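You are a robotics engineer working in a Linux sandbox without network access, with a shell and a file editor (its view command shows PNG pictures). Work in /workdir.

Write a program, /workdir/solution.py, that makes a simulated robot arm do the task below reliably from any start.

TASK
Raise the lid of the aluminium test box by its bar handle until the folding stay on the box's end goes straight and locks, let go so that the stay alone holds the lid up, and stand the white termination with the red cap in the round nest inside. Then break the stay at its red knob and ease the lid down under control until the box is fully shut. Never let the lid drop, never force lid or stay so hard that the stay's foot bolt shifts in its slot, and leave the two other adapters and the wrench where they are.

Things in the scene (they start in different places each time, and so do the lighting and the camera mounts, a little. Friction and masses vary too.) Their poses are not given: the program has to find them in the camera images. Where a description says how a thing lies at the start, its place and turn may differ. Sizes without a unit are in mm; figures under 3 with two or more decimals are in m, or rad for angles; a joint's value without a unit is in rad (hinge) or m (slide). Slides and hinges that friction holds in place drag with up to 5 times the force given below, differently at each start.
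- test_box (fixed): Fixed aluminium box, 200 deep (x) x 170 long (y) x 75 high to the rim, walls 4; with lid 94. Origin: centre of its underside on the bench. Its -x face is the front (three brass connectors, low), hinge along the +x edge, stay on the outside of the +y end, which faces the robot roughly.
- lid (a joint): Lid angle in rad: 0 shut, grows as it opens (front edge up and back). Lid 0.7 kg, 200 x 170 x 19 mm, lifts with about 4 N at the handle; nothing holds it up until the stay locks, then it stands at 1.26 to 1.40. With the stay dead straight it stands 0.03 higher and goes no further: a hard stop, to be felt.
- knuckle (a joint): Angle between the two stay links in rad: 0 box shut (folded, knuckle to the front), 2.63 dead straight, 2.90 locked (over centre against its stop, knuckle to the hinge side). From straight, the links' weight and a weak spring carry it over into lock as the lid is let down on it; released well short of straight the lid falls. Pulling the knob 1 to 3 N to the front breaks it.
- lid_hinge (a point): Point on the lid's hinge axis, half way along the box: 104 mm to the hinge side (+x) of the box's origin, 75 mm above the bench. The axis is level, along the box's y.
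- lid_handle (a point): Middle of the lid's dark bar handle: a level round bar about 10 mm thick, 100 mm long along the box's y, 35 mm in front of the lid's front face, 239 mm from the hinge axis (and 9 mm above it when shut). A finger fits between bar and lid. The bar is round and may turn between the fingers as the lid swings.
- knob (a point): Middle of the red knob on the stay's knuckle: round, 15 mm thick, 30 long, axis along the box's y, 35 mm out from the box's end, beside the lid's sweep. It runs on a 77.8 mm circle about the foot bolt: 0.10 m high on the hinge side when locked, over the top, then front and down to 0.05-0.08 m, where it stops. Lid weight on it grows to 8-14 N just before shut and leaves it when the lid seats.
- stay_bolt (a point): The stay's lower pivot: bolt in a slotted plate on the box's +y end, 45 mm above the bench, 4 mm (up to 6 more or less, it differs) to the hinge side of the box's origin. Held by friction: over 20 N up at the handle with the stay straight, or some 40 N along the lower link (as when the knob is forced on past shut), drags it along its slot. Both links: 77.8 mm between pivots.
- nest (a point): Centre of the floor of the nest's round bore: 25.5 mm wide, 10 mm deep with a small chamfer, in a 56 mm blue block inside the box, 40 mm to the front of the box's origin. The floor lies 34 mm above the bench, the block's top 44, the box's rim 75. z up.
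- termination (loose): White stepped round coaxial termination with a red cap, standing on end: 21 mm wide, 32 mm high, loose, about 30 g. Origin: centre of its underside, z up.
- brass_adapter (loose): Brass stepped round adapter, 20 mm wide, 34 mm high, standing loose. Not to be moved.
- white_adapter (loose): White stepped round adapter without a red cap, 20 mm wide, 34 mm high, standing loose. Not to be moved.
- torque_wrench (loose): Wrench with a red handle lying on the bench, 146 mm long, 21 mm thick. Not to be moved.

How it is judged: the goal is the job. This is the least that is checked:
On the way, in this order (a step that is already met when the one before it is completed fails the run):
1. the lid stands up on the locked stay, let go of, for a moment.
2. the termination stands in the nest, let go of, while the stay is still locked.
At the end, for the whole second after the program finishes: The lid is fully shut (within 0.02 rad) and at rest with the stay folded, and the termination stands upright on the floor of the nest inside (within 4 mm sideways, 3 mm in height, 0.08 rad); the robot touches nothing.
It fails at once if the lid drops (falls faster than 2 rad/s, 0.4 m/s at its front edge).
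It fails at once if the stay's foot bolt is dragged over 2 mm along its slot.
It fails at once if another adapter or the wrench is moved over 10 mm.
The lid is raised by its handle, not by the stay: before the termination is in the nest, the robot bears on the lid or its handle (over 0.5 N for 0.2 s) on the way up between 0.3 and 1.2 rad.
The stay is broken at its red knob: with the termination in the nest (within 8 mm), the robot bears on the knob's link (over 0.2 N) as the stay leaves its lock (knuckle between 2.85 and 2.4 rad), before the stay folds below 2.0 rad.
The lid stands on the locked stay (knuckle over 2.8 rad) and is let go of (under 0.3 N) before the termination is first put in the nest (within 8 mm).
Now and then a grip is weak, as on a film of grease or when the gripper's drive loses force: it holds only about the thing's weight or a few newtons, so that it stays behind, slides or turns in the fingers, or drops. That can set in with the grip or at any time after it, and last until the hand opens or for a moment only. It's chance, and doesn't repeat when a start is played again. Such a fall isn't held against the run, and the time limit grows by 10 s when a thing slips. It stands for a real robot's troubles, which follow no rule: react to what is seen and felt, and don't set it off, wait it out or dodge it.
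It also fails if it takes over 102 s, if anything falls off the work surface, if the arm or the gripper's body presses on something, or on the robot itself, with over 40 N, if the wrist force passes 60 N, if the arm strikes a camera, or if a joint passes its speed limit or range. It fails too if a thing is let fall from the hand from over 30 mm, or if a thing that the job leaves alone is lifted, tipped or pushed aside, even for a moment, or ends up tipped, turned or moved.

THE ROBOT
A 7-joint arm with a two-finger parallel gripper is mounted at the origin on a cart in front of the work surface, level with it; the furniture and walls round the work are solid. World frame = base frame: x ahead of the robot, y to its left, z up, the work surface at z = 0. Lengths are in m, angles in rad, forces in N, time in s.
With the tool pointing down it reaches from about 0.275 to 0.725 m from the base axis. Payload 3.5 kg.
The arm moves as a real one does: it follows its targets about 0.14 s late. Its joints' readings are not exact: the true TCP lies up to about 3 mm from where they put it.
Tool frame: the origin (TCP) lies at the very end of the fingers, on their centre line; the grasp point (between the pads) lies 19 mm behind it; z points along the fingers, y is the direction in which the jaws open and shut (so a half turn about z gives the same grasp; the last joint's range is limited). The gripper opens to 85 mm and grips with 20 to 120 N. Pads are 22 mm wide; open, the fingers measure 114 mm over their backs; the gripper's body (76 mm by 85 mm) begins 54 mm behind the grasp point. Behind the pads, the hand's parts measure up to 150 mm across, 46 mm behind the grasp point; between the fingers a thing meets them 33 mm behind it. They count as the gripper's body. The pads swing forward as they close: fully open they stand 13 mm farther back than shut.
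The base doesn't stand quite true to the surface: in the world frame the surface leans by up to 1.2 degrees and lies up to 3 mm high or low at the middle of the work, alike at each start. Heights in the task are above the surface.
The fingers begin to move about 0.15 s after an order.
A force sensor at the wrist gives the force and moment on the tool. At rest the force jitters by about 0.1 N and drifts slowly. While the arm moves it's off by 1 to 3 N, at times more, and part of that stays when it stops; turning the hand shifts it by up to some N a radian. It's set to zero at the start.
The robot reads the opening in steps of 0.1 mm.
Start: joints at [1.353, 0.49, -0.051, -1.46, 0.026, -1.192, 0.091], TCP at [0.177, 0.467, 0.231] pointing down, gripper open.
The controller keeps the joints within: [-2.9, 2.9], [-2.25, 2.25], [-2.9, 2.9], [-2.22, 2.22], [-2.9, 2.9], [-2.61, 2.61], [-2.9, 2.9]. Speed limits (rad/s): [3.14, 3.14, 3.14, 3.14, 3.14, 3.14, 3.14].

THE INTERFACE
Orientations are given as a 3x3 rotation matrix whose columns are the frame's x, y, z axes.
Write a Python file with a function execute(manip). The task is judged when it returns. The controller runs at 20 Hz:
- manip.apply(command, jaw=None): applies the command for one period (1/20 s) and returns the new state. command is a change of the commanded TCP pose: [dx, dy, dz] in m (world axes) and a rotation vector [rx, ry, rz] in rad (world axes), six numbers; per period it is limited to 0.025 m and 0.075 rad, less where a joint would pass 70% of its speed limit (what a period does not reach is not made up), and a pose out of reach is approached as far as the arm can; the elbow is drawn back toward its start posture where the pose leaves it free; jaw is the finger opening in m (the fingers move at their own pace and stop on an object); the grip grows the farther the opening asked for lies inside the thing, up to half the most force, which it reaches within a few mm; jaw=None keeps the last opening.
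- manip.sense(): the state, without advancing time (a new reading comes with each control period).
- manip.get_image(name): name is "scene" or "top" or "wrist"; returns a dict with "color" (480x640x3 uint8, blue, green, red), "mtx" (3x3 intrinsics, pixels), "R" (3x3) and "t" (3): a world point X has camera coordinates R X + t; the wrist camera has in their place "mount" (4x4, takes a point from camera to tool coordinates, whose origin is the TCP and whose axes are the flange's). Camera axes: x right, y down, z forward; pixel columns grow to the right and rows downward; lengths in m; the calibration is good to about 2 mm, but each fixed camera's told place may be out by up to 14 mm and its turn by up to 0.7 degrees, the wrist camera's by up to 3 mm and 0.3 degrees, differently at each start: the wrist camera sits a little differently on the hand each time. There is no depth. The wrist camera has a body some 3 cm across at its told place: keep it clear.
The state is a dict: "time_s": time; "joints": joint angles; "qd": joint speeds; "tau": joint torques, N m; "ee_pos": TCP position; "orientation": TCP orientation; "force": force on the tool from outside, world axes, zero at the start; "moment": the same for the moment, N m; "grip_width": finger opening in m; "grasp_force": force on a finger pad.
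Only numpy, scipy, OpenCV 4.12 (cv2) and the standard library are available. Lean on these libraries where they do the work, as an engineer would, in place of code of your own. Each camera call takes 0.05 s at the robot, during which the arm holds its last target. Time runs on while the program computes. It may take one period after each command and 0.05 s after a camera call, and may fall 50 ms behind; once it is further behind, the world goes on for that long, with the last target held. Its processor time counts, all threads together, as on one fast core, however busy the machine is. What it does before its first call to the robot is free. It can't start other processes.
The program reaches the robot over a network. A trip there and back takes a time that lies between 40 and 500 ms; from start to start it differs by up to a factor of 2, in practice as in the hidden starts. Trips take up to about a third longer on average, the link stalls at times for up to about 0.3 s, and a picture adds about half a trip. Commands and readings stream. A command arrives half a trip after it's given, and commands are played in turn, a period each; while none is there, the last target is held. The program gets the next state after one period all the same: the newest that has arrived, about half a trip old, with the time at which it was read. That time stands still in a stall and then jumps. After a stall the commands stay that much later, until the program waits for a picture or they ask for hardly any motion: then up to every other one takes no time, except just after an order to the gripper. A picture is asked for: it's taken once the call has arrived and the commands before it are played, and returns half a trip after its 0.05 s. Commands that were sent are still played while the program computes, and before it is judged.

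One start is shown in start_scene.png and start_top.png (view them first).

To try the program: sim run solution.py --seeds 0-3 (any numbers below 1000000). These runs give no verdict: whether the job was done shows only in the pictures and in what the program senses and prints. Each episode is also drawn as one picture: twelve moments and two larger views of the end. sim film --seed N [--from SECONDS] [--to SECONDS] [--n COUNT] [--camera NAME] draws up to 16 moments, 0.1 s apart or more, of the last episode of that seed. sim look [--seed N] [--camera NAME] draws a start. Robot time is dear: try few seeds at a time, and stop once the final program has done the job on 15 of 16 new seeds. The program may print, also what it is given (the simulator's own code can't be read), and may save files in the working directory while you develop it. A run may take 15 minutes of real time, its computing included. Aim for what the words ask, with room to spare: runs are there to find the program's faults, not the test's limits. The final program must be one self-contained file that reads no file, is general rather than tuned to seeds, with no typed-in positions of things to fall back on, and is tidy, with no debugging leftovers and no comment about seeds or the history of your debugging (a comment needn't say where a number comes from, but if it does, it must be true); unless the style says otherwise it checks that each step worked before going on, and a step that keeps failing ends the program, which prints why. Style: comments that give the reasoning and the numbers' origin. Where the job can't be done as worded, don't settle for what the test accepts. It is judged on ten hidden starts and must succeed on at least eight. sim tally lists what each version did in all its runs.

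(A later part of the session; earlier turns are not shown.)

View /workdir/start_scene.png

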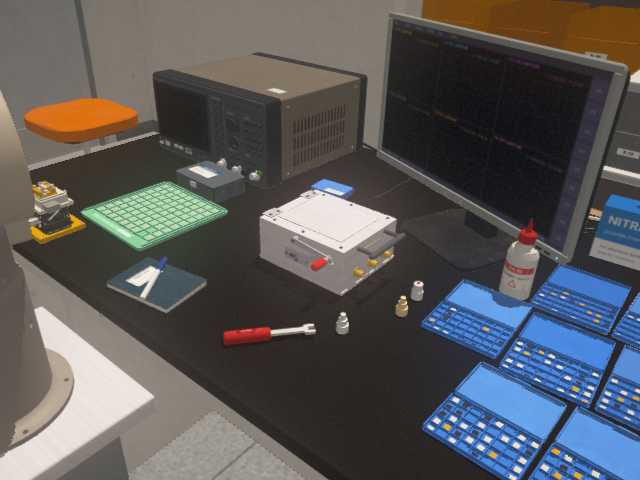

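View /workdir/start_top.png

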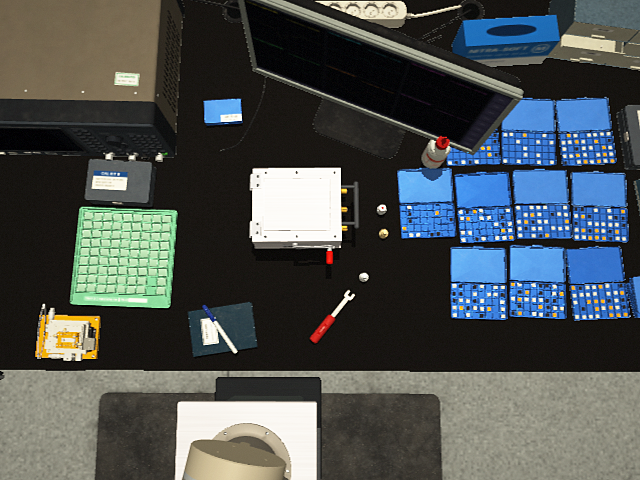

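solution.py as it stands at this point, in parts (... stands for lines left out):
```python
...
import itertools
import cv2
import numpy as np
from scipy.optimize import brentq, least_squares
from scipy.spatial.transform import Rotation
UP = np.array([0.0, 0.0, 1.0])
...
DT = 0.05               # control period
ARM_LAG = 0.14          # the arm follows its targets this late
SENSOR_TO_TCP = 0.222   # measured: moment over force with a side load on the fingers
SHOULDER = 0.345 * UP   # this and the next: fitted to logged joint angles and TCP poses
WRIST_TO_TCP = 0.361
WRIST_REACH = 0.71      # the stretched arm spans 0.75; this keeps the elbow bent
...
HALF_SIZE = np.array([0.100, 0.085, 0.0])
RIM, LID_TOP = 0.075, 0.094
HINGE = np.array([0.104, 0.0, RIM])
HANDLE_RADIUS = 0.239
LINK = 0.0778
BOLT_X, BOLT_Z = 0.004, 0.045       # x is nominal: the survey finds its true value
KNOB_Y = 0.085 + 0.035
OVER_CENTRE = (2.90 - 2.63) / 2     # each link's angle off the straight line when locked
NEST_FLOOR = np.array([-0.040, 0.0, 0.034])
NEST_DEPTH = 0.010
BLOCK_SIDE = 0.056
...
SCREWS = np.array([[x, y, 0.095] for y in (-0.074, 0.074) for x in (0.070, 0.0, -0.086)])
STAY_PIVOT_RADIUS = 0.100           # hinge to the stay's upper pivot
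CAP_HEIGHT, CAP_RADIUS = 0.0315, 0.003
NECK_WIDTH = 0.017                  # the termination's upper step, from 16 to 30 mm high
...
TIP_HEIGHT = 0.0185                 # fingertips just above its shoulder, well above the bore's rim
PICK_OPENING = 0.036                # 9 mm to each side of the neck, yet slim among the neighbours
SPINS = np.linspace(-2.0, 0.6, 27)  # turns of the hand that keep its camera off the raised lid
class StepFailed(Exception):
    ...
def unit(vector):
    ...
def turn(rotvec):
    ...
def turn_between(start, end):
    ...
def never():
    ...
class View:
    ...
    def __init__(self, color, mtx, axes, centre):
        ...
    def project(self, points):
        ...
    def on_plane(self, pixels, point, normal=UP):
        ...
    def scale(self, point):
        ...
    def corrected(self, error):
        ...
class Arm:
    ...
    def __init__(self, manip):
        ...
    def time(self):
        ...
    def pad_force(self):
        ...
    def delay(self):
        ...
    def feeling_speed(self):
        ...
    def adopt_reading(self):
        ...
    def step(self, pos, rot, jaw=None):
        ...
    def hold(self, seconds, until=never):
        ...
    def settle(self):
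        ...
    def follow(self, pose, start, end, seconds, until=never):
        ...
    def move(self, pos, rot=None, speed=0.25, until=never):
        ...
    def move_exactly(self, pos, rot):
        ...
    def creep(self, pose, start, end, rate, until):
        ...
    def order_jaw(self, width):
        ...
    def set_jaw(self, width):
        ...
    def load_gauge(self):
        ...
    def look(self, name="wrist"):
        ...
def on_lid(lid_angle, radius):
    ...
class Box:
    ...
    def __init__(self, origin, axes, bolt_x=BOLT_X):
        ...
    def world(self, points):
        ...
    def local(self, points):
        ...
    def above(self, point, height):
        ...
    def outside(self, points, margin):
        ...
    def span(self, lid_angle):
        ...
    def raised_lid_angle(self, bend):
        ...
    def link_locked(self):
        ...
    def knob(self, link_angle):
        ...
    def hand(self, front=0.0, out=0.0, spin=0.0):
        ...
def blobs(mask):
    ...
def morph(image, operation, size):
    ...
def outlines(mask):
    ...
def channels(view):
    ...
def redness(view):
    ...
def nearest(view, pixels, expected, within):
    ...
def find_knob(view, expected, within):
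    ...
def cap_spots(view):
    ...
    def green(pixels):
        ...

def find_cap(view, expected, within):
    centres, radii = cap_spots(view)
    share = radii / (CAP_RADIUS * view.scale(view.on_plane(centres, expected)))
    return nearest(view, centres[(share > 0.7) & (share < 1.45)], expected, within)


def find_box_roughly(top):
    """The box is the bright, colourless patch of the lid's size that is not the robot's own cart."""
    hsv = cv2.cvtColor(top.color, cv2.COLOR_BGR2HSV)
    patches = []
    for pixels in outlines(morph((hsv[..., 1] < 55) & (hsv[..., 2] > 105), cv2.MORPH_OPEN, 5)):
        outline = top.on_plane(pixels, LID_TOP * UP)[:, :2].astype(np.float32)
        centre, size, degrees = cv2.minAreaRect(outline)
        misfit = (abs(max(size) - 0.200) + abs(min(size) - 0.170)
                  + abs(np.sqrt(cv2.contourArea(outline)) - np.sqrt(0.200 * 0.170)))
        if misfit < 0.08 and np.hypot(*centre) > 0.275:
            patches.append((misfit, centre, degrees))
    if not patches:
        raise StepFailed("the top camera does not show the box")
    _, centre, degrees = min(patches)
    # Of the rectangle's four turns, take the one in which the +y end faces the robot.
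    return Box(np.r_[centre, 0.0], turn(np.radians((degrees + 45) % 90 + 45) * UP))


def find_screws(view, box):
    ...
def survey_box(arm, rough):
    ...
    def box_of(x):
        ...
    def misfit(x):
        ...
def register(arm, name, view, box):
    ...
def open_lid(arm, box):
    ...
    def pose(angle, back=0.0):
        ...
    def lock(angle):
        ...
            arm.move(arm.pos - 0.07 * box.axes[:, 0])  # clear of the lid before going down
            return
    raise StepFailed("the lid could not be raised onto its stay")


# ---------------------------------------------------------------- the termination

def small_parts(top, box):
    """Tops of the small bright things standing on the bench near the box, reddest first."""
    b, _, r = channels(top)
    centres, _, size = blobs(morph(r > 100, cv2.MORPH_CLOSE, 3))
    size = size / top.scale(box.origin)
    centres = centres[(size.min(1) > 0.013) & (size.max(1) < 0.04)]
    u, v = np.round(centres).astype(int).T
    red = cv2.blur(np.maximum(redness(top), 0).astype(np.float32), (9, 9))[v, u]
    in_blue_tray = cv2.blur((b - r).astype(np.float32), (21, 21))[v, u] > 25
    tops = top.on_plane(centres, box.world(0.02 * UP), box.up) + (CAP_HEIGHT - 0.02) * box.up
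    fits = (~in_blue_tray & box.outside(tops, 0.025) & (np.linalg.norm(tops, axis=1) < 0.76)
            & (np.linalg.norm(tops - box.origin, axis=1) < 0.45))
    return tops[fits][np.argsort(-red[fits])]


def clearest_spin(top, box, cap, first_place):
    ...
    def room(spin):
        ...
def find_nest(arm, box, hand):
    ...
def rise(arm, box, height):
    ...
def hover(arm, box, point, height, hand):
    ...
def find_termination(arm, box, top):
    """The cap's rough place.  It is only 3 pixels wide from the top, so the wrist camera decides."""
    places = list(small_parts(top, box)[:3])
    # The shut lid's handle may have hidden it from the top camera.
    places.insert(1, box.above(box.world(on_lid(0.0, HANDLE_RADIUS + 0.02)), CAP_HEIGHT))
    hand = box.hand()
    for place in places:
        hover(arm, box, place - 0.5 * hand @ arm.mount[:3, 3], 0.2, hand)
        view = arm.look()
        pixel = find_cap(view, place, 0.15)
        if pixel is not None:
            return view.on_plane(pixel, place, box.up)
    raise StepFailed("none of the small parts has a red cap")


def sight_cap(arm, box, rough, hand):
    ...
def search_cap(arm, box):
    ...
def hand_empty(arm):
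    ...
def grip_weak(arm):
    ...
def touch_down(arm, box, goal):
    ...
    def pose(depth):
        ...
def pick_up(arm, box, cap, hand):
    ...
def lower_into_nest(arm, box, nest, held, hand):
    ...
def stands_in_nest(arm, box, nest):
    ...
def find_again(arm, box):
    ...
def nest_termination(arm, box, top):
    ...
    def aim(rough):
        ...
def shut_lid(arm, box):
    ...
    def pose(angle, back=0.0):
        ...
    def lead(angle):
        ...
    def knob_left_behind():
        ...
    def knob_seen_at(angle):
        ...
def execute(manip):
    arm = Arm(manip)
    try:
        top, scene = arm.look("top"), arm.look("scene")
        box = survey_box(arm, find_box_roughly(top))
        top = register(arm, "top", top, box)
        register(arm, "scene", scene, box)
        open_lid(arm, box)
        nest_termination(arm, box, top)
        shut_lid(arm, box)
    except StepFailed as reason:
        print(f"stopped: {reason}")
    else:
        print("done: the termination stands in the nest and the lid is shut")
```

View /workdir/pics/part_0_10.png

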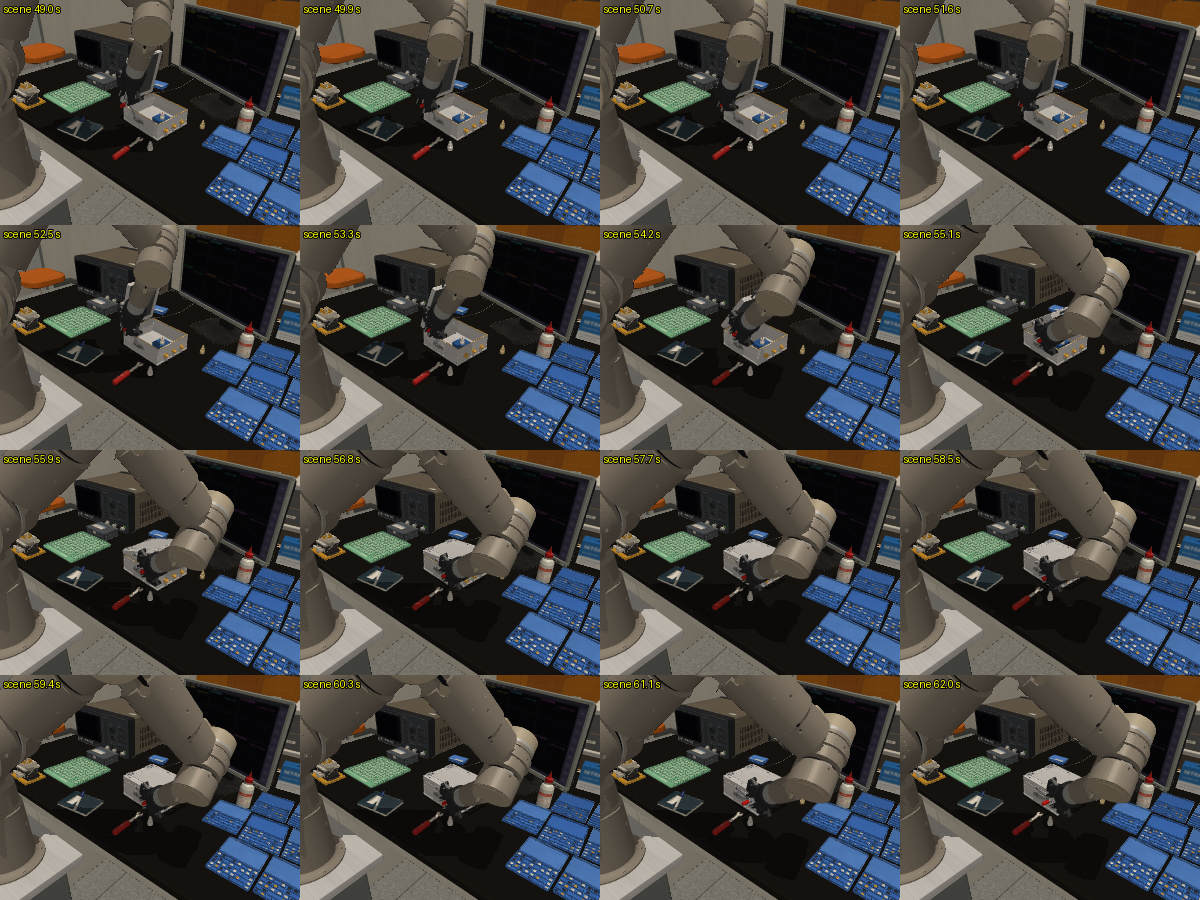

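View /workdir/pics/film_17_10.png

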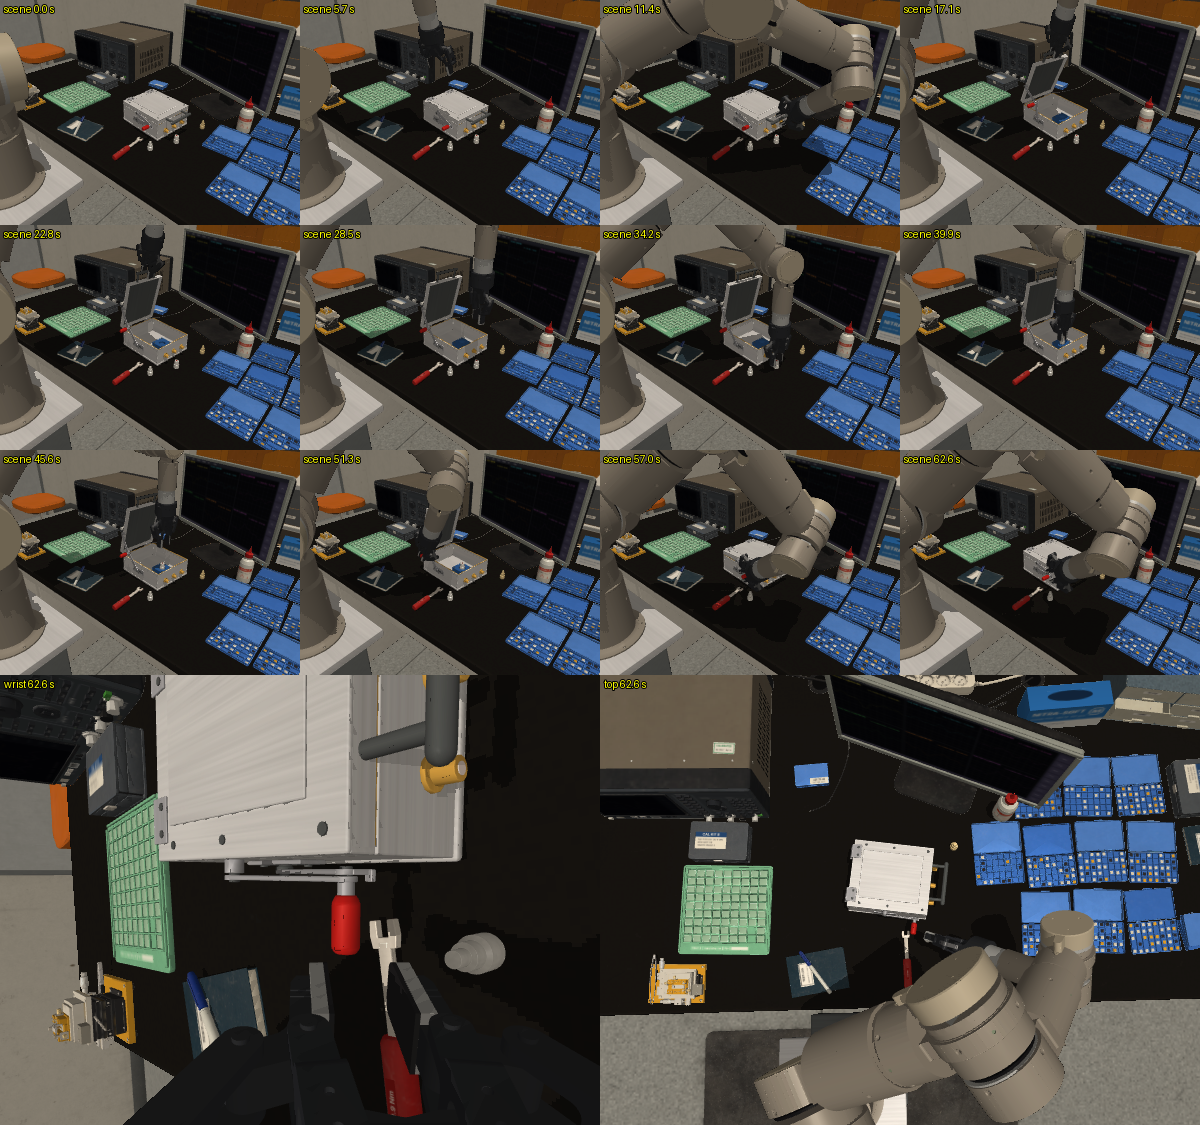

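```bash
cd /workdir; sim run solution.py --seeds 100-107
```

```text
seed 100: ran (59.18 s)
  peaks (forces smoothed over 0.04 s; joint_speed as a share of its limit): {'wrist_N': 12.64, 'joint_speed': 0.4}
  printed:
    done: the termination stands in the nest and the lid is shut
seed 101: ran (59.94 s)
  peaks (forces smoothed over 0.04 s; joint_speed as a share of its limit): {'wrist_N': 13.82, 'joint_speed': 0.45}
  printed:
    done: the termination stands in the nest and the lid is shut
seed 102: ran (58.48 s)
  peaks (forces smoothed over 0.04 s; joint_speed as a share of its limit): {'wrist_N': 13.59, 'joint_speed': 0.44}
  printed:
    done: the termination stands in the nest and the lid is shut
seed 103: ran (60.64 s)
  peaks (forces smoothed over 0.04 s; joint_speed as a share of its limit): {'wrist_N': 12.5, 'joint_speed': 0.48}
  printed:
    done: the termination stands in the nest and the lid is shut
seed 104: ran (56.94 s)
  peaks (forces smoothed over 0.04 s; joint_speed as a share of its limit): {'wrist_N': 12.76, 'joint_speed': 0.45}
  printed:
    done: the termination stands in the nest and the lid is shut
seed 105: ran (59.13 s)
  peaks (forces smoothed over 0.04 s; joint_speed as a share of its limit): {'wrist_N': 12.38, 'joint_speed': 0.42}
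  printed:
    done: the termination stands in the nest and the lid is shut
seed 106: ran (66.74 s)
  peaks (forces smoothed over 0.04 s; joint_speed as a share of its limit): {'wrist_N': 11.71, 'joint_speed': 0.46}
  printed:
    the grip on the termination is weak: taking it again
    done: the termination stands in the nest and the lid is shut
seed 107: ran (61.2 s)
  peaks (forces smoothed over 0.04 s; joint_speed as a share of its limit): {'wrist_N': 11.59, 'joint_speed': 0.49}
  printed:
    done: the termination stands in the nest and the lid is shut
seed 100 drawn, picture: /workdir/pics/film_26_100.png
seed 101 drawn, picture: /workdir/pics/film_26_101.png
seed 102 drawn, picture: /workdir/pics/film_26_102.png
seed 103 drawn, picture: /workdir/pics/film_26_103.png
seed 104 drawn, picture: /workdir/pics/film_26_104.png
seed 105 drawn, picture: /workdir/pics/film_26_105.png
seed 106 drawn, picture: /workdir/pics/film_26_106.png
seed 107 drawn, picture: /workdir/pics/film_26_107.png
8 run
```

```bash
cd /workdir; sim run solution.py --seeds 108-115 | grep -v drawn; python3 - <<'E'
import cv2,glob,numpy as np
for n,rng in (('m.png',range(100,108)),('m2.png',range(108,116))):
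    rows=[]
    for s in rng:
        f=cv2.imread(glob.glob(f'pics/film_*_{s}.png')[0])
        t=lambda k:cv2.resize(f[k//4*225+50:k//4*225+180,k%4*300+90:k%4*300+240],(300,260),interpolation=cv2.INTER_CUBIC)
        rows.append(np.hstack([t(0),t(5),t(9),t(11),cv2.resize(f[675:,:600],(347,260)),f[790:1050,780:1060]]))
    cv2.imwrite(n,np.vstack(rows))
E
```

View /workdir/m.png

View /workdir/m2.png

```text
seed 108: ran (57.94 s)
  peaks (forces smoothed over 0.04 s; joint_speed as a share of its limit): {'wrist_N': 14.91, 'joint_speed': 0.4}
  printed:
    done: the termination stands in the nest and the lid is shut
seed 109: ran (60.93 s)
  peaks (forces smoothed over 0.04 s; joint_speed as a share of its limit): {'wrist_N': 14.24, 'joint_speed': 0.41}
  printed:
    done: the termination stands in the nest and the lid is shut
seed 110: ran (58.41 s)
  peaks (forces smoothed over 0.04 s; joint_speed as a share of its limit): {'wrist_N': 13.3, 'joint_speed': 0.44}
  printed:
    done: the termination stands in the nest and the lid is shut
seed 111: ran (32.36 s)
  peaks (forces smoothed over 0.04 s; joint_speed as a share of its limit): {'wrist_N': 12.67, 'joint_speed': 0.42}
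  printed:
    stopped: none of the small parts has a red cap
seed 112: ran (58.18 s)
  peaks (forces smoothed over 0.04 s; joint_speed as a share of its limit): {'wrist_N': 16.03, 'joint_speed': 0.43}
  printed:
    done: the termination stands in the nest and the lid is shut
seed 113: ran (60.75 s)
  peaks (forces smoothed over 0.04 s; joint_speed as a share of its limit): {'wrist_N': 12.76, 'joint_speed': 0.41}
  printed:
    done: the termination stands in the nest and the lid is shut
seed 114: ran (56.66 s)
  peaks (forces smoothed over 0.04 s; joint_speed as a share of its limit): {'wrist_N': 12.33, 'joint_speed': 0.42}
  printed:
    done: the termination stands in the nest and the lid is shut
seed 115: ran (59.23 s)
  peaks (forces smoothed over 0.04 s; joint_speed as a share of its limit): {'wrist_N': 16.99, 'joint_speed': 0.47}
  printed:
    done: the termination stands in the nest and the lid is shut
8 run
```

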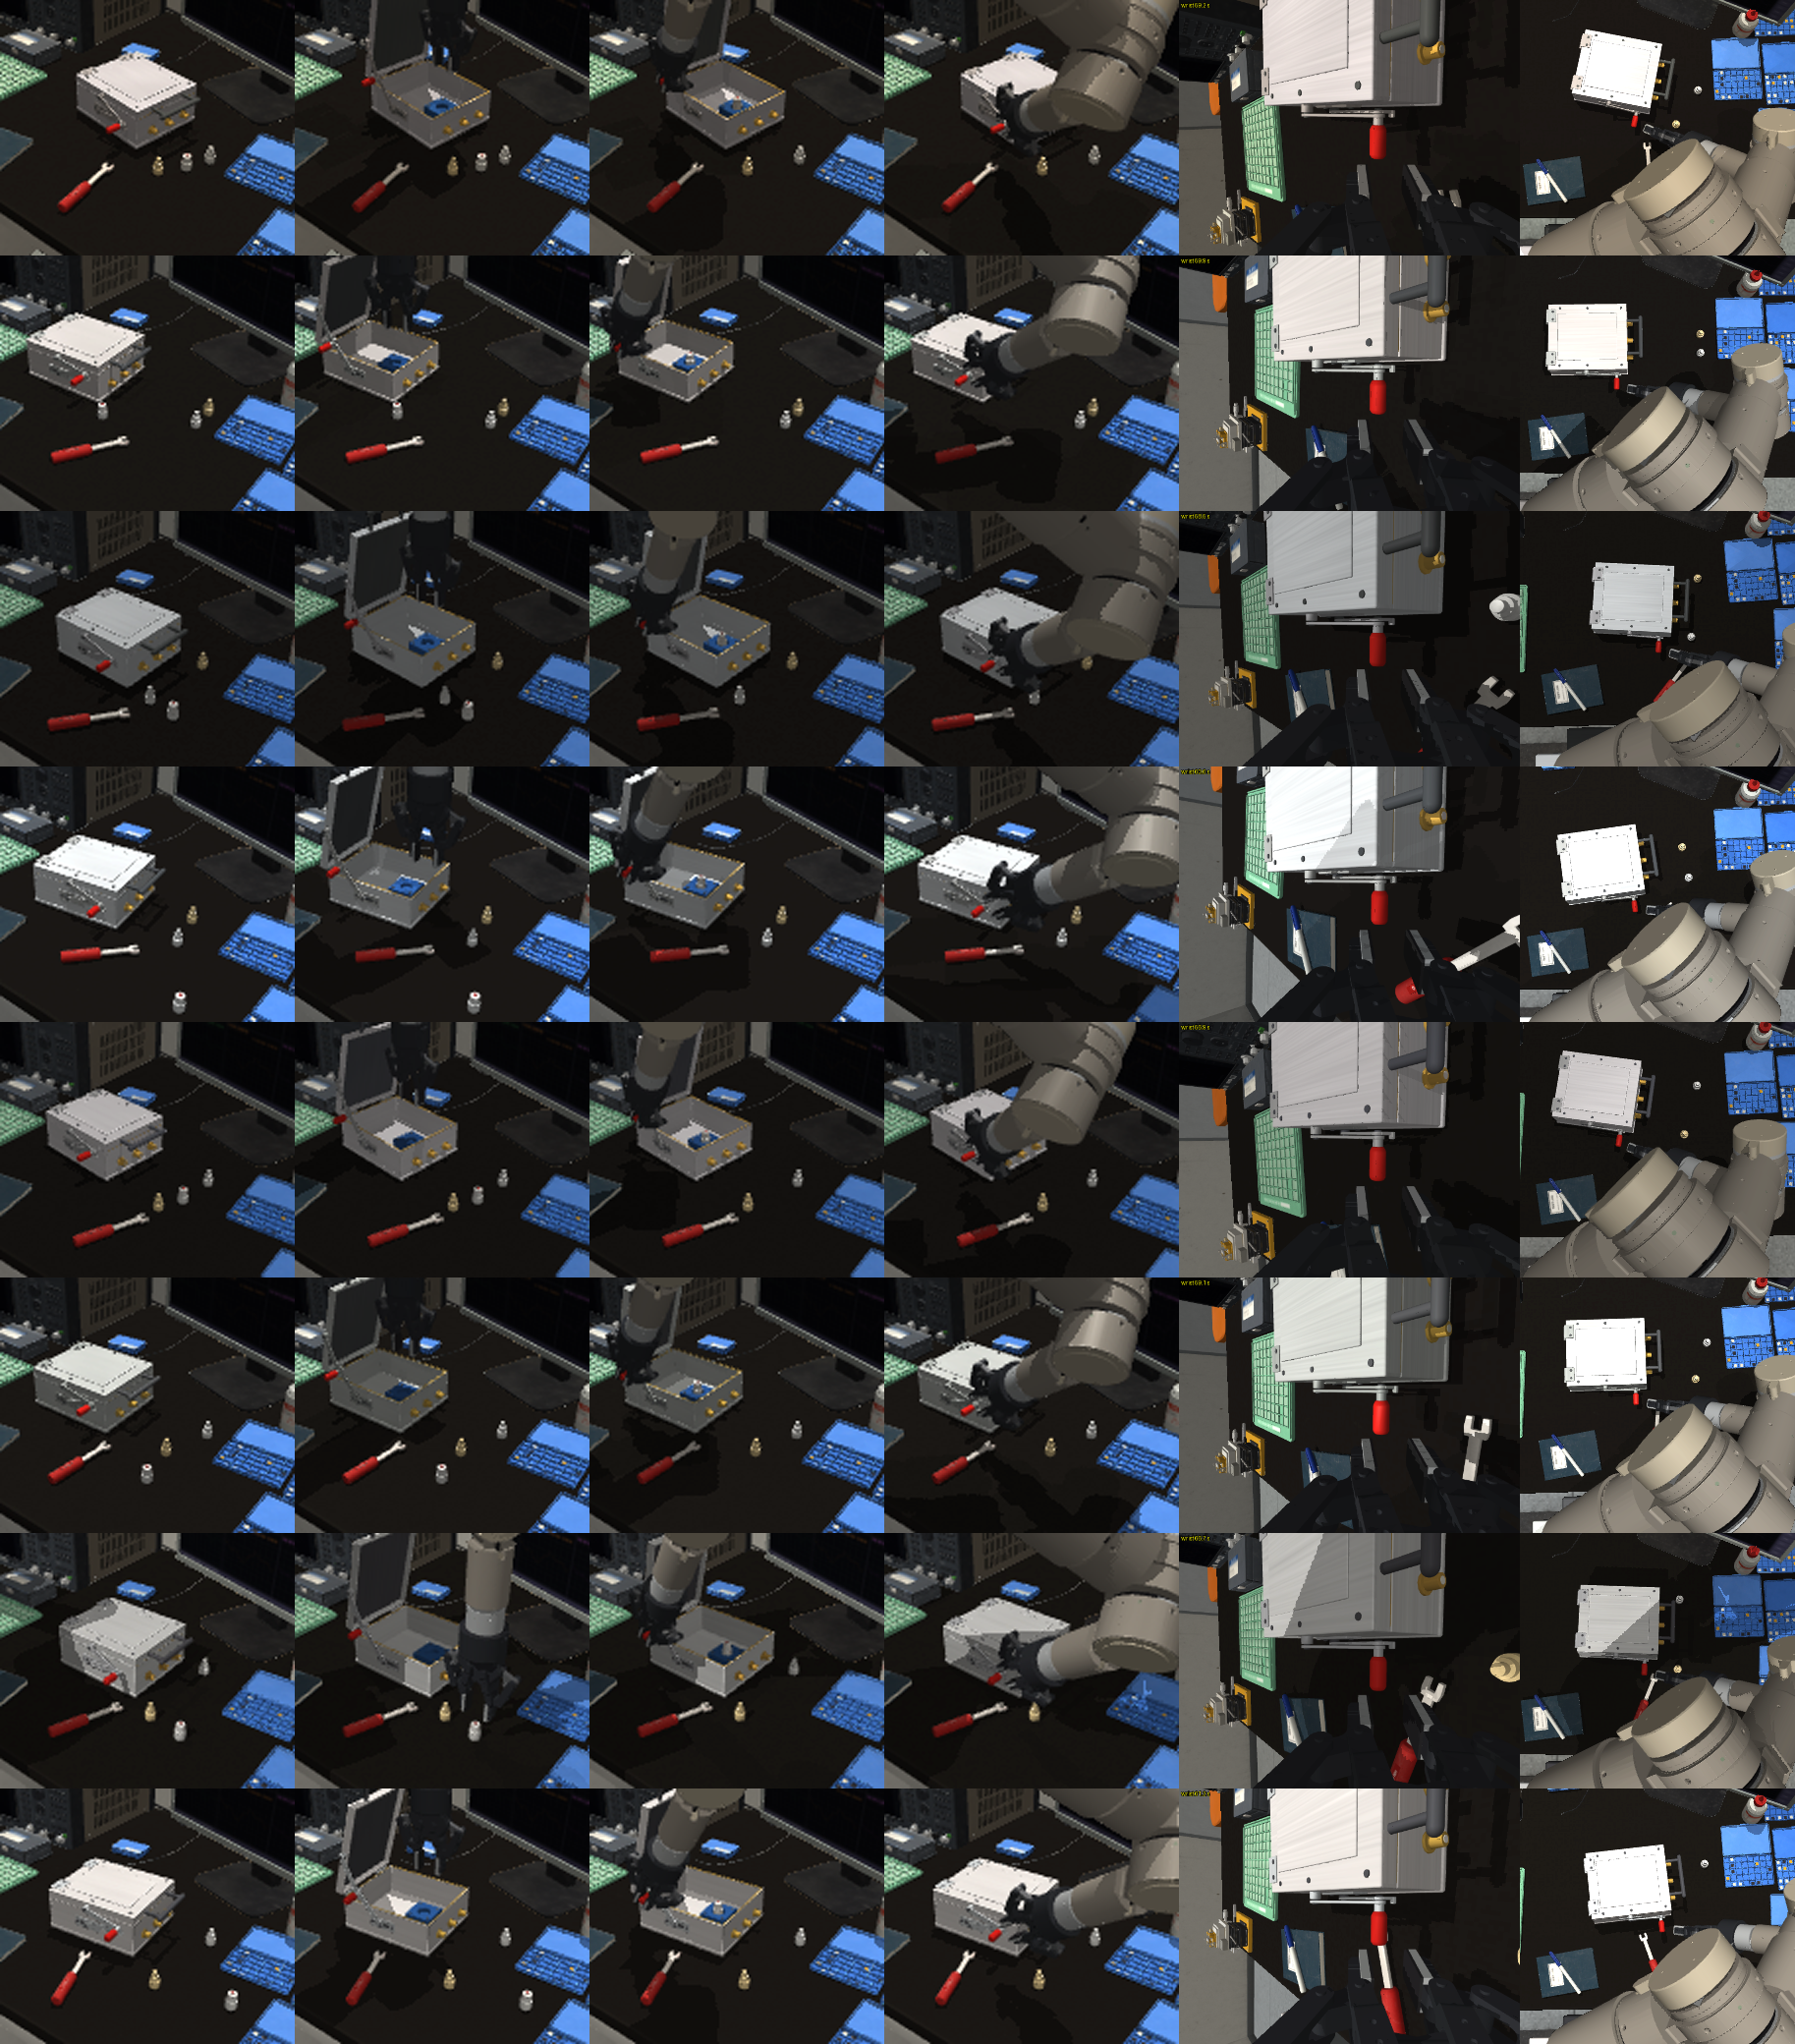

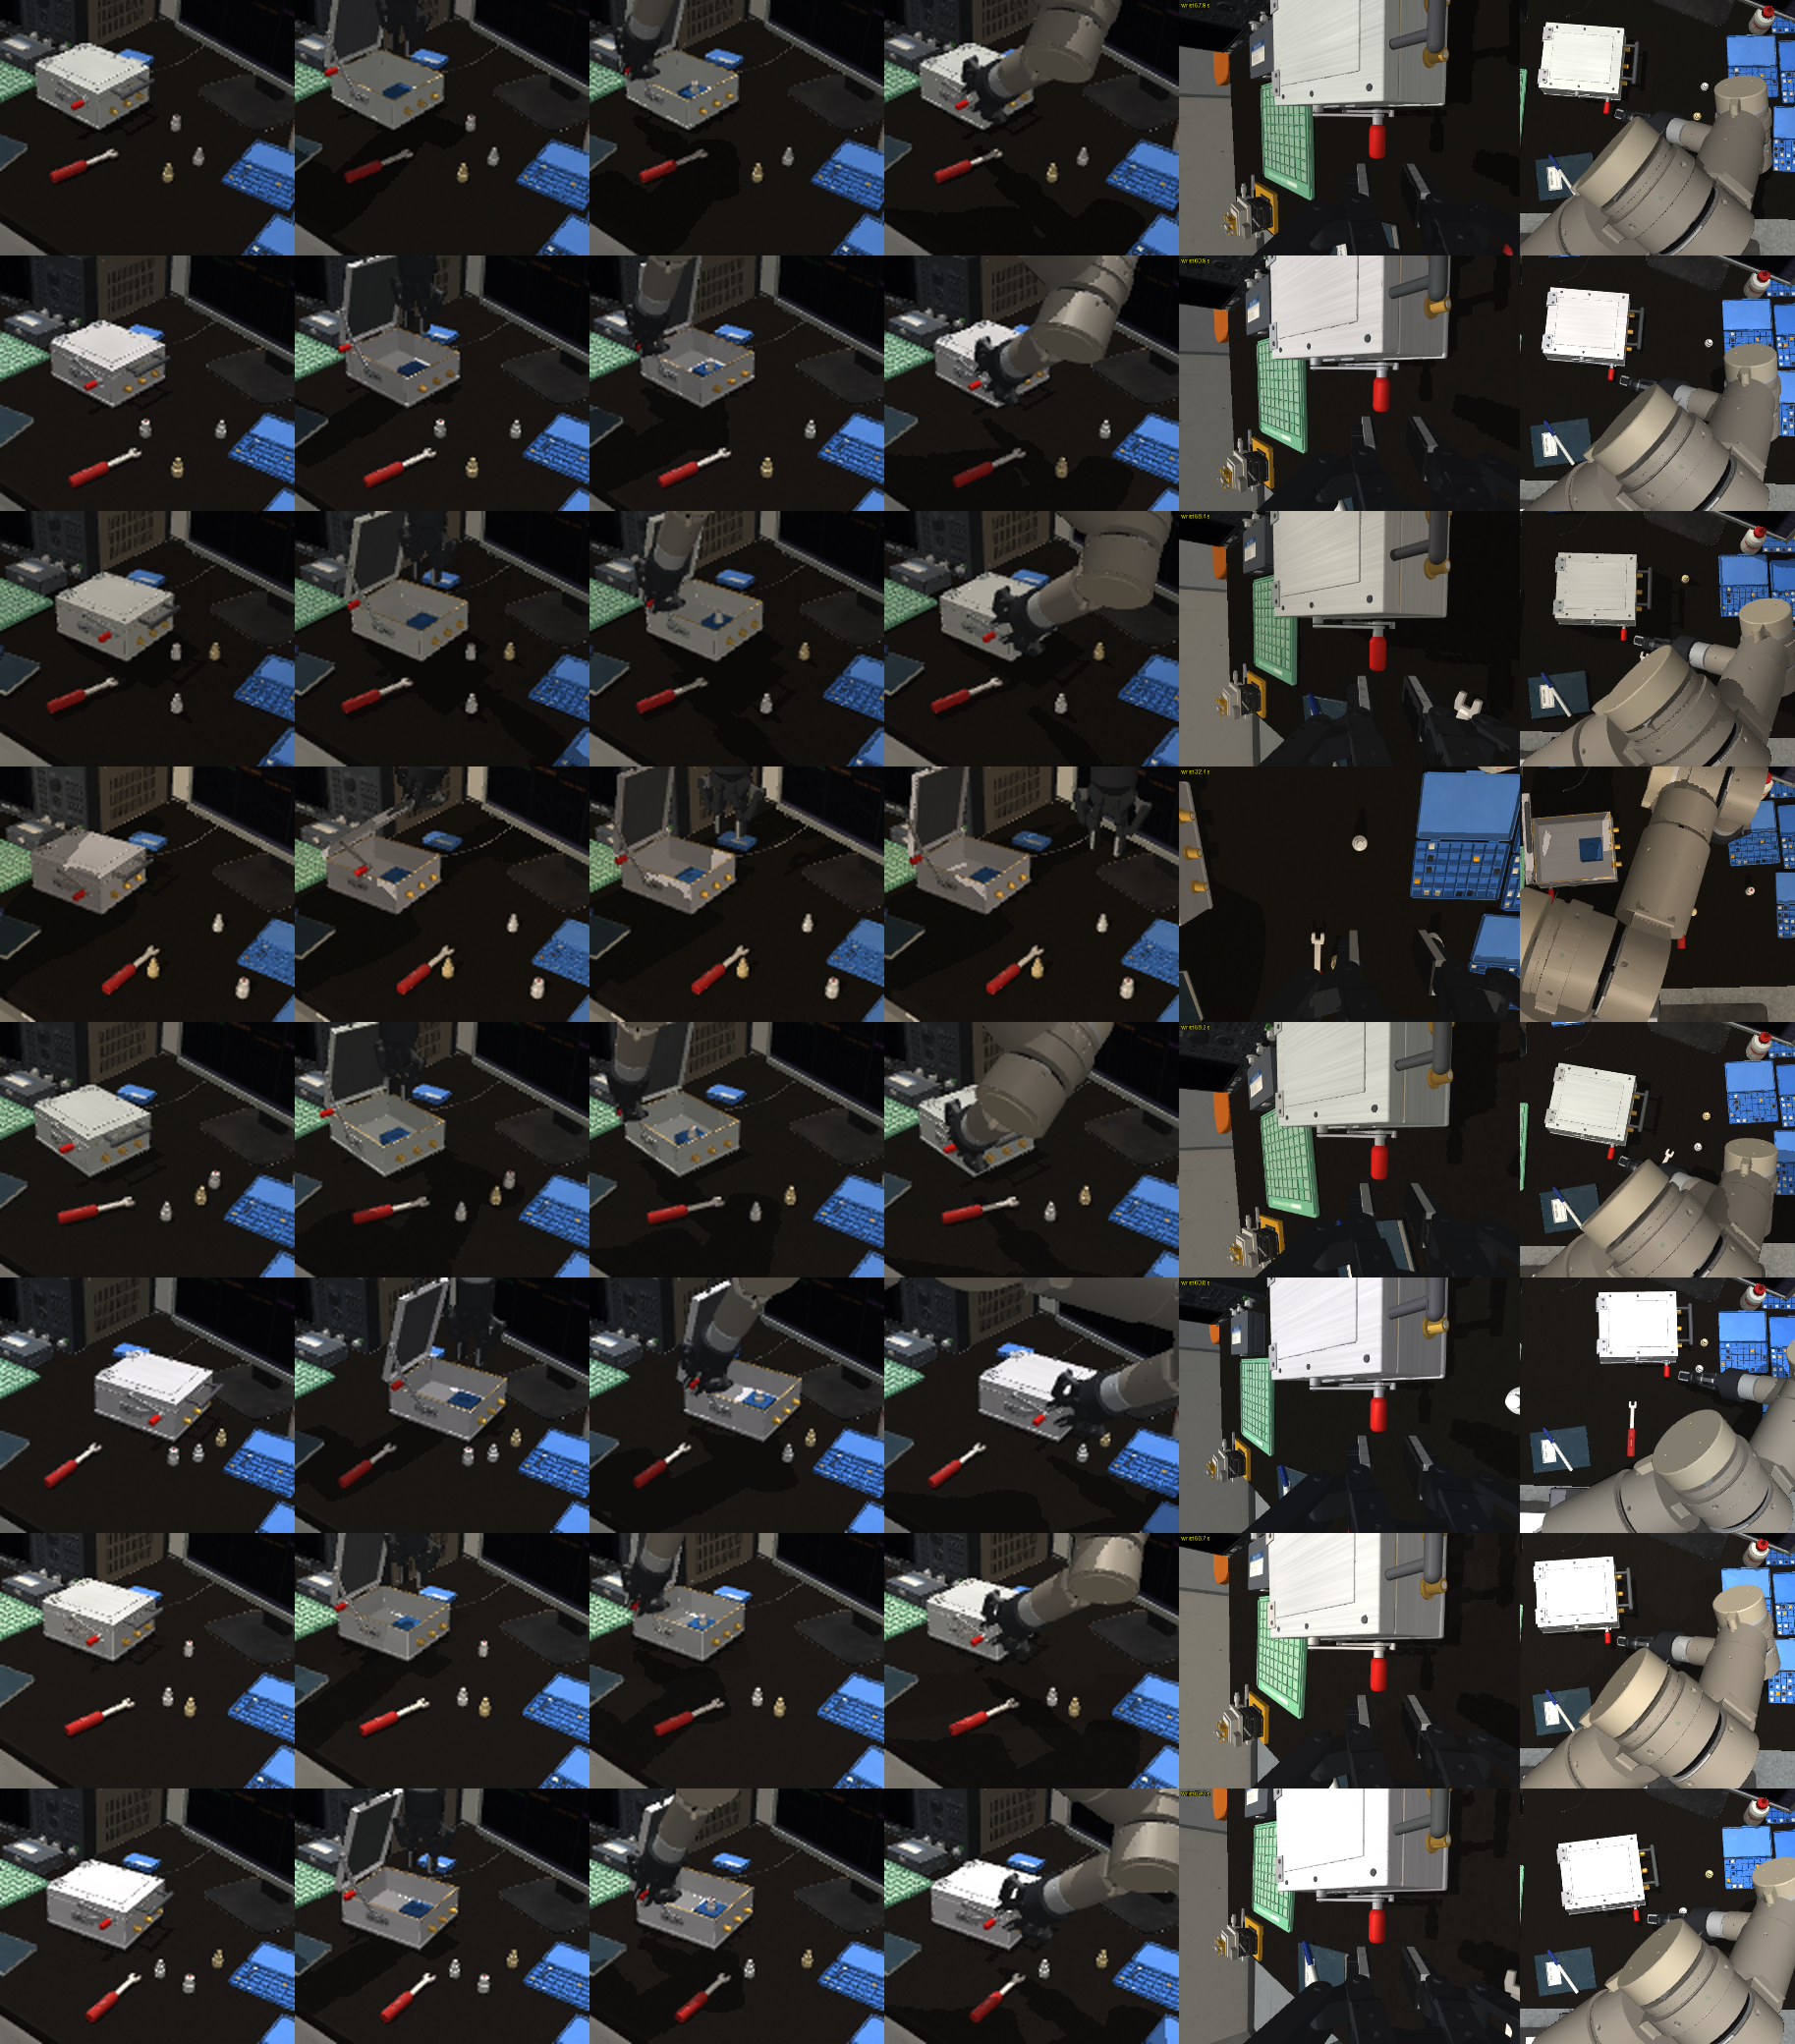

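```bash
cd /workdir; for s in $(seq 100 115); do echo $s $(sim look --seed $s --camera top | cut -d' ' -f2); done > looks.txt
python3 - <<'E'
s=open('solution.py').read();open('d/solution_15of16.py','w').write(s)
a='''    fits = (~in_blue_tray & box.outside(tops, 0.025) & (np.linalg.norm(tops, axis=1) < 0.76)
            & (np.linalg.norm(tops - box.origin, axis=1) < 0.45))
'''
assert a in s
n=s.replace(a,'''    distance = np.linalg.norm(tops, axis=1)
    in_reach = (tops[:, 0] > 0.275) & (distance < 0.725)  # ahead of the cart, with the tool pointing down
    fits = ~in_blue_tray & in_reach & box.outside(tops, 0.025) & (box.local(tops)[:, 0] < NEST_FLOOR[0])
''').replace('''    distance = np.linalg.norm(tops, axis=1)
    in_reach = (tops[:, 0] > 0.275) & (distance < 0.725)  # ahead of the cart, with the tool pointing down''','''    in_reach = (tops[:, 0] > 0.275) & (np.linalg.norm(tops, axis=1) < 0.725)  # with the tool pointing down''').replace("standing on the bench near the box, reddest first","on the bench toward the box's front, reddest first")
open('d/new.py','w').write(n)
import pickle,cv2,numpy as np,glob
np.set_printoptions(precision=3,suppress=True)
O,N={},{};exec(s,O);exec(n,N)
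t=pickle.load(open('d/p0.pkl','rb'))[1]['top']
C=[(l.split()[0],dict(t,color=cv2.imread(l.split()[1]))) for l in open('looks.txt')]+[(f,pickle.load(open(f,'rb'))[1][0][1]) for f in sorted(glob.glob('d/[a-f]_*.pkl'))]
for k,i in C:
    v=O['View'](i['color'],i['mtx'],i['R'].T,-i['R'].T@i['t']);b=O['find_box_roughly'](v);o,w=O['small_parts'](v,b),N['small_parts'](v,b)
    print(k,len(o),len(w),'same first' if np.allclose(o[0],w[0]) else 'DIFFERENT',w[0],np.linalg.norm(w[0]-b.origin).round(3))
E
```

```text
100 4 3 same first [ 0.472 -0.261  0.032] 0.209
101 4 3 same first [ 0.419 -0.13   0.032] 0.168
102 5 4 same first [ 0.413 -0.321  0.032] 0.234
103 4 3 same first [ 0.318 -0.35   0.032] 0.363
104 5 3 same first [ 0.506 -0.274  0.032] 0.258
105 4 3 same first [ 0.402 -0.294  0.032] 0.285
106 4 3 same first [ 0.384 -0.299  0.032] 0.256
107 4 3 same first [ 0.417 -0.419  0.032] 0.331
108 5 3 same first [ 0.604 -0.206  0.032] 0.22
109 5 3 same first [ 0.437 -0.197  0.032] 0.236
110 5 3 same first [ 0.531 -0.189  0.032] 0.171
111 3 3 DIFFERENT [ 0.423 -0.416  0.032] 0.461
112 4 3 same first [ 0.567 -0.301  0.032] 0.296
113 4 3 same first [ 0.478 -0.254  0.032] 0.186
114 4 3 same first [ 0.641 -0.186  0.032] 0.222
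115 4 3 same first [ 0.428 -0.31   0.032] 0.294
d/a_9198.pkl 4 3 same first [ 0.453 -0.297  0.032] 0.281
d/b_3581.pkl 4 3 same first [ 0.619 -0.29   0.032] 0.292
d/b_3969.pkl 4 3 same first [ 0.603 -0.175  0.032] 0.182
d/b_6701.pkl 4 3 same first [ 0.408 -0.274  0.032] 0.267
d/b_6821.pkl 3 3 same first [ 0.539 -0.258  0.032] 0.239
d/c_1125.pkl 3 3 same first [ 0.529 -0.243  0.032] 0.185
d/c_3969.pkl 4 3 same first [ 0.603 -0.175  0.032] 0.182
d/c_4209.pkl 4 3 same first [ 0.608 -0.276  0.032] 0.319
d/c_5344.pkl 3 3 same first [ 0.565 -0.311  0.032] 0.228
d/c_9235.pkl 4 3 same first [ 0.577 -0.272  0.032] 0.247
d/d_4209.pkl 4 3 same first [ 0.608 -0.276  0.032] 0.319
d/d_6123.pkl 4 3 same first [ 0.385 -0.208  0.032] 0.3
d/d_7053.pkl 4 3 same first [ 0.608 -0.274  0.032] 0.301
d/d_9266.pkl 3 2 DIFFERENT [ 0.633 -0.299  0.032] 0.202
d/e_9266.pkl 3 2 DIFFERENT [ 0.633 -0.299  0.032] 0.202
d/f_0817.pkl 3 3 same first [ 0.503 -0.147  0.032] 0.204
```

```bash
cd /workdir; python3 - <<'E'
s=open('d/solution_15of16.py').read()
a='''    fits = (~in_blue_tray & box.outside(tops, 0.025) & (np.linalg.norm(tops, axis=1) < 0.76)
            & (np.linalg.norm(tops - box.origin, axis=1) < 0.45))
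'''
n=s.replace(a,'''    in_reach = (tops[:, 0] > 0.275) & (np.linalg.norm(tops, axis=1) < 0.76)
    fits = in_reach & ~in_blue_tray & box.outside(tops, 0.025)
''').replace("standing on the bench near the box, reddest first","standing on the bench within the arm's reach, reddest first")
open('solution.py','w').write(n)
import pickle,cv2,numpy as np,glob
O,N={},{};exec(s,O);exec(n,N)
t=pickle.load(open('d/p0.pkl','rb'))[1]['top']
C=[(l.split()[0],dict(t,color=cv2.imread(l.split()[1]))) for l in open('looks.txt')]+[(f,pickle.load(open(f,'rb'))[1][0][1]) for f in sorted(glob.glob('d/[a-f]_*.pkl'))]
D=[]
for k,i in C:
    v=O['View'](i['color'],i['mtx'],i['R'].T,-i['R'].T@i['t']);b=O['find_box_roughly'](v)
    if not np.allclose(O['small_parts'](v,b)[0],N['small_parts'](v,b)[0]):D.append(k)
print(len(C),'pictures; first choice changed in',D)
E
diff d/solution_15of16.py solution.py; sim run solution.py --seeds 111; grep -niE "dbg|seed|pickle|open\(" solution.py; sim tally; cp $(ls -t pics/film_*_111.png|head -1) m.png
```

View /workdir/m.png

```text
32 pictures; first choice changed in ['111']
498c498
<     """Tops of the small bright things standing on the bench near the box, reddest first."""
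---
>     """Tops of the small bright things standing on the bench within the arm's reach, reddest first."""
507,508c507,508
<     fits = (~in_blue_tray & box.outside(tops, 0.025) & (np.linalg.norm(tops, axis=1) < 0.76)
<             & (np.linalg.norm(tops - box.origin, axis=1) < 0.45))
---
>     in_reach = (tops[:, 0] > 0.275) & (np.linalg.norm(tops, axis=1) < 0.76)
>     fits = in_reach & ~in_blue_tray & box.outside(tops, 0.025)
seed 111: ran (62.29 s)
  peaks (forces smoothed over 0.04 s; joint_speed as a share of its limit): {'wrist_N': 12.67, 'joint_speed': 0.42}
  printed:
    done: the termination stands in the nest and the lid is shut
seed 111 drawn, picture: /workdir/pics/film_35_111.png
1 run
version 1, p0.py: 1 runs, on seeds 1; peak wrist force 0 N, highest fall 0 mm, largest shift of a thing to be left alone 0 mm
version 2, p1.py: 1 runs, on seeds 1; peak wrist force 2 N, highest fall 0 mm, largest shift of a thing to be left alone 0 mm
version 3, dev.py: 1 runs, on seeds 1; peak wrist force 14 N, highest fall 0 mm, largest shift of a thing to be left alone 0 mm
version 4, dev.py: 4 runs, on seeds 2-5; peak wrist force 30 N, highest fall 0 mm, largest shift of a thing to be left alone 0 mm
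version 5, dev.py: 5 runs, on seeds 4,6-9; peak wrist force 16 N, highest fall 0 mm, largest shift of a thing to be left alone 0 mm
version 6, dev.py: 4 runs, on seeds 6,10-12; peak wrist force 15 N, highest fall 0 mm, largest shift of a thing to be left alone 0 mm
version 7, dev.py: 1 runs, on seeds 10; peak wrist force 14 N, highest fall 0 mm, largest shift of a thing to be left alone 0 mm
version 8, dev_inject.py: 1 runs, on seeds 13; peak wrist force 17 N, highest fall 0 mm, largest shift of a thing to be left alone 0 mm
version 9, solution.py: 16 runs, on seeds 100-115; peak wrist force 17 N, highest fall 0 mm, largest shift of a thing to be left alone 0 mm
version 10, solution.py as it stands: 1 runs, on seeds 111; peak wrist force 13 N, highest fall 0 mm, largest shift of a thing to be left alone 0 mm
```

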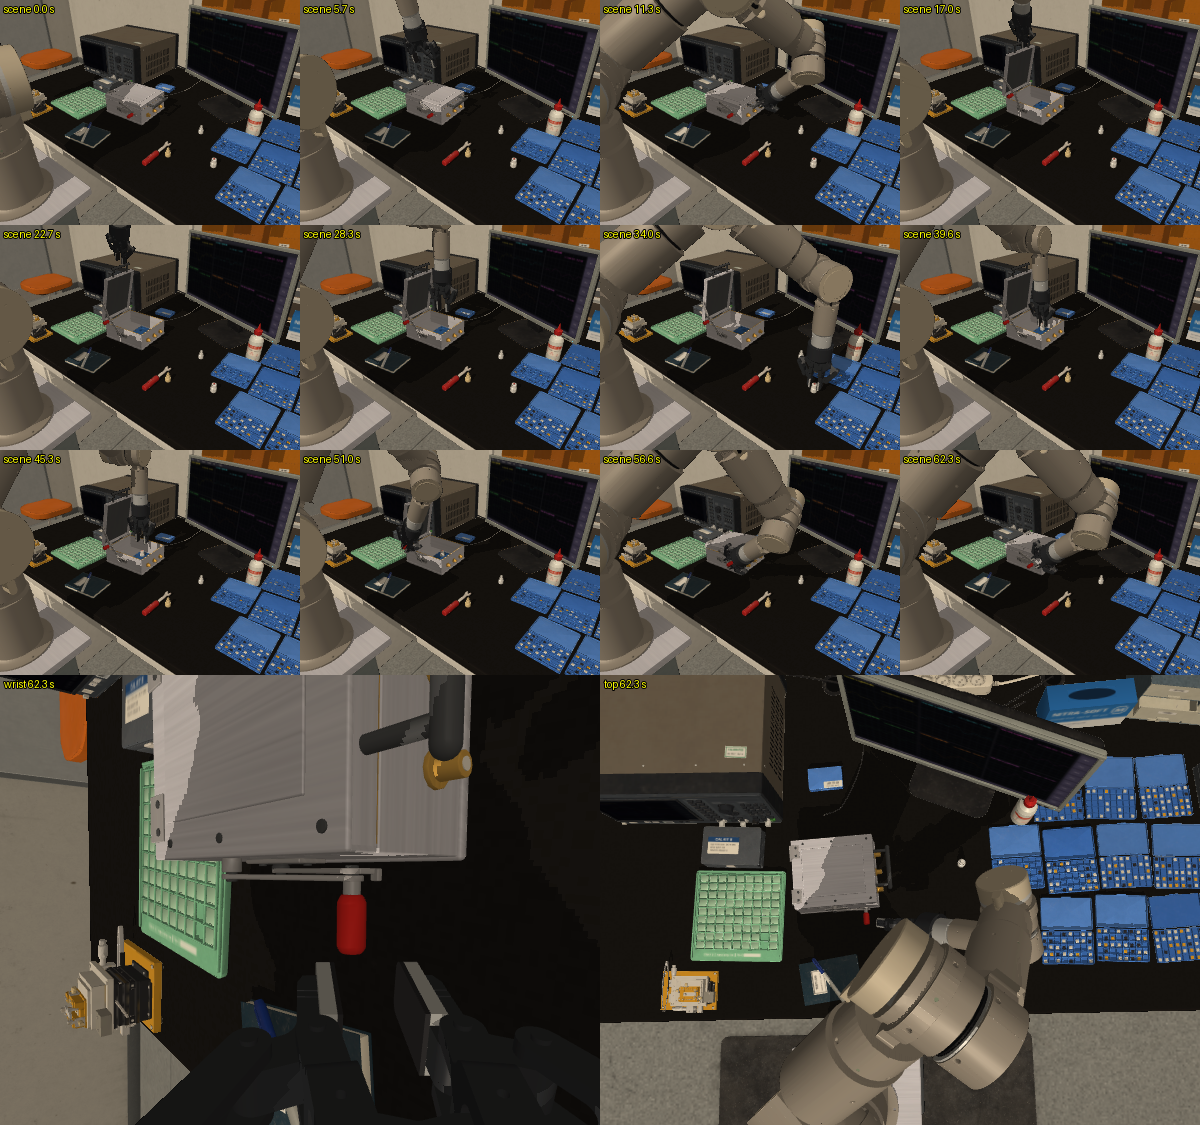

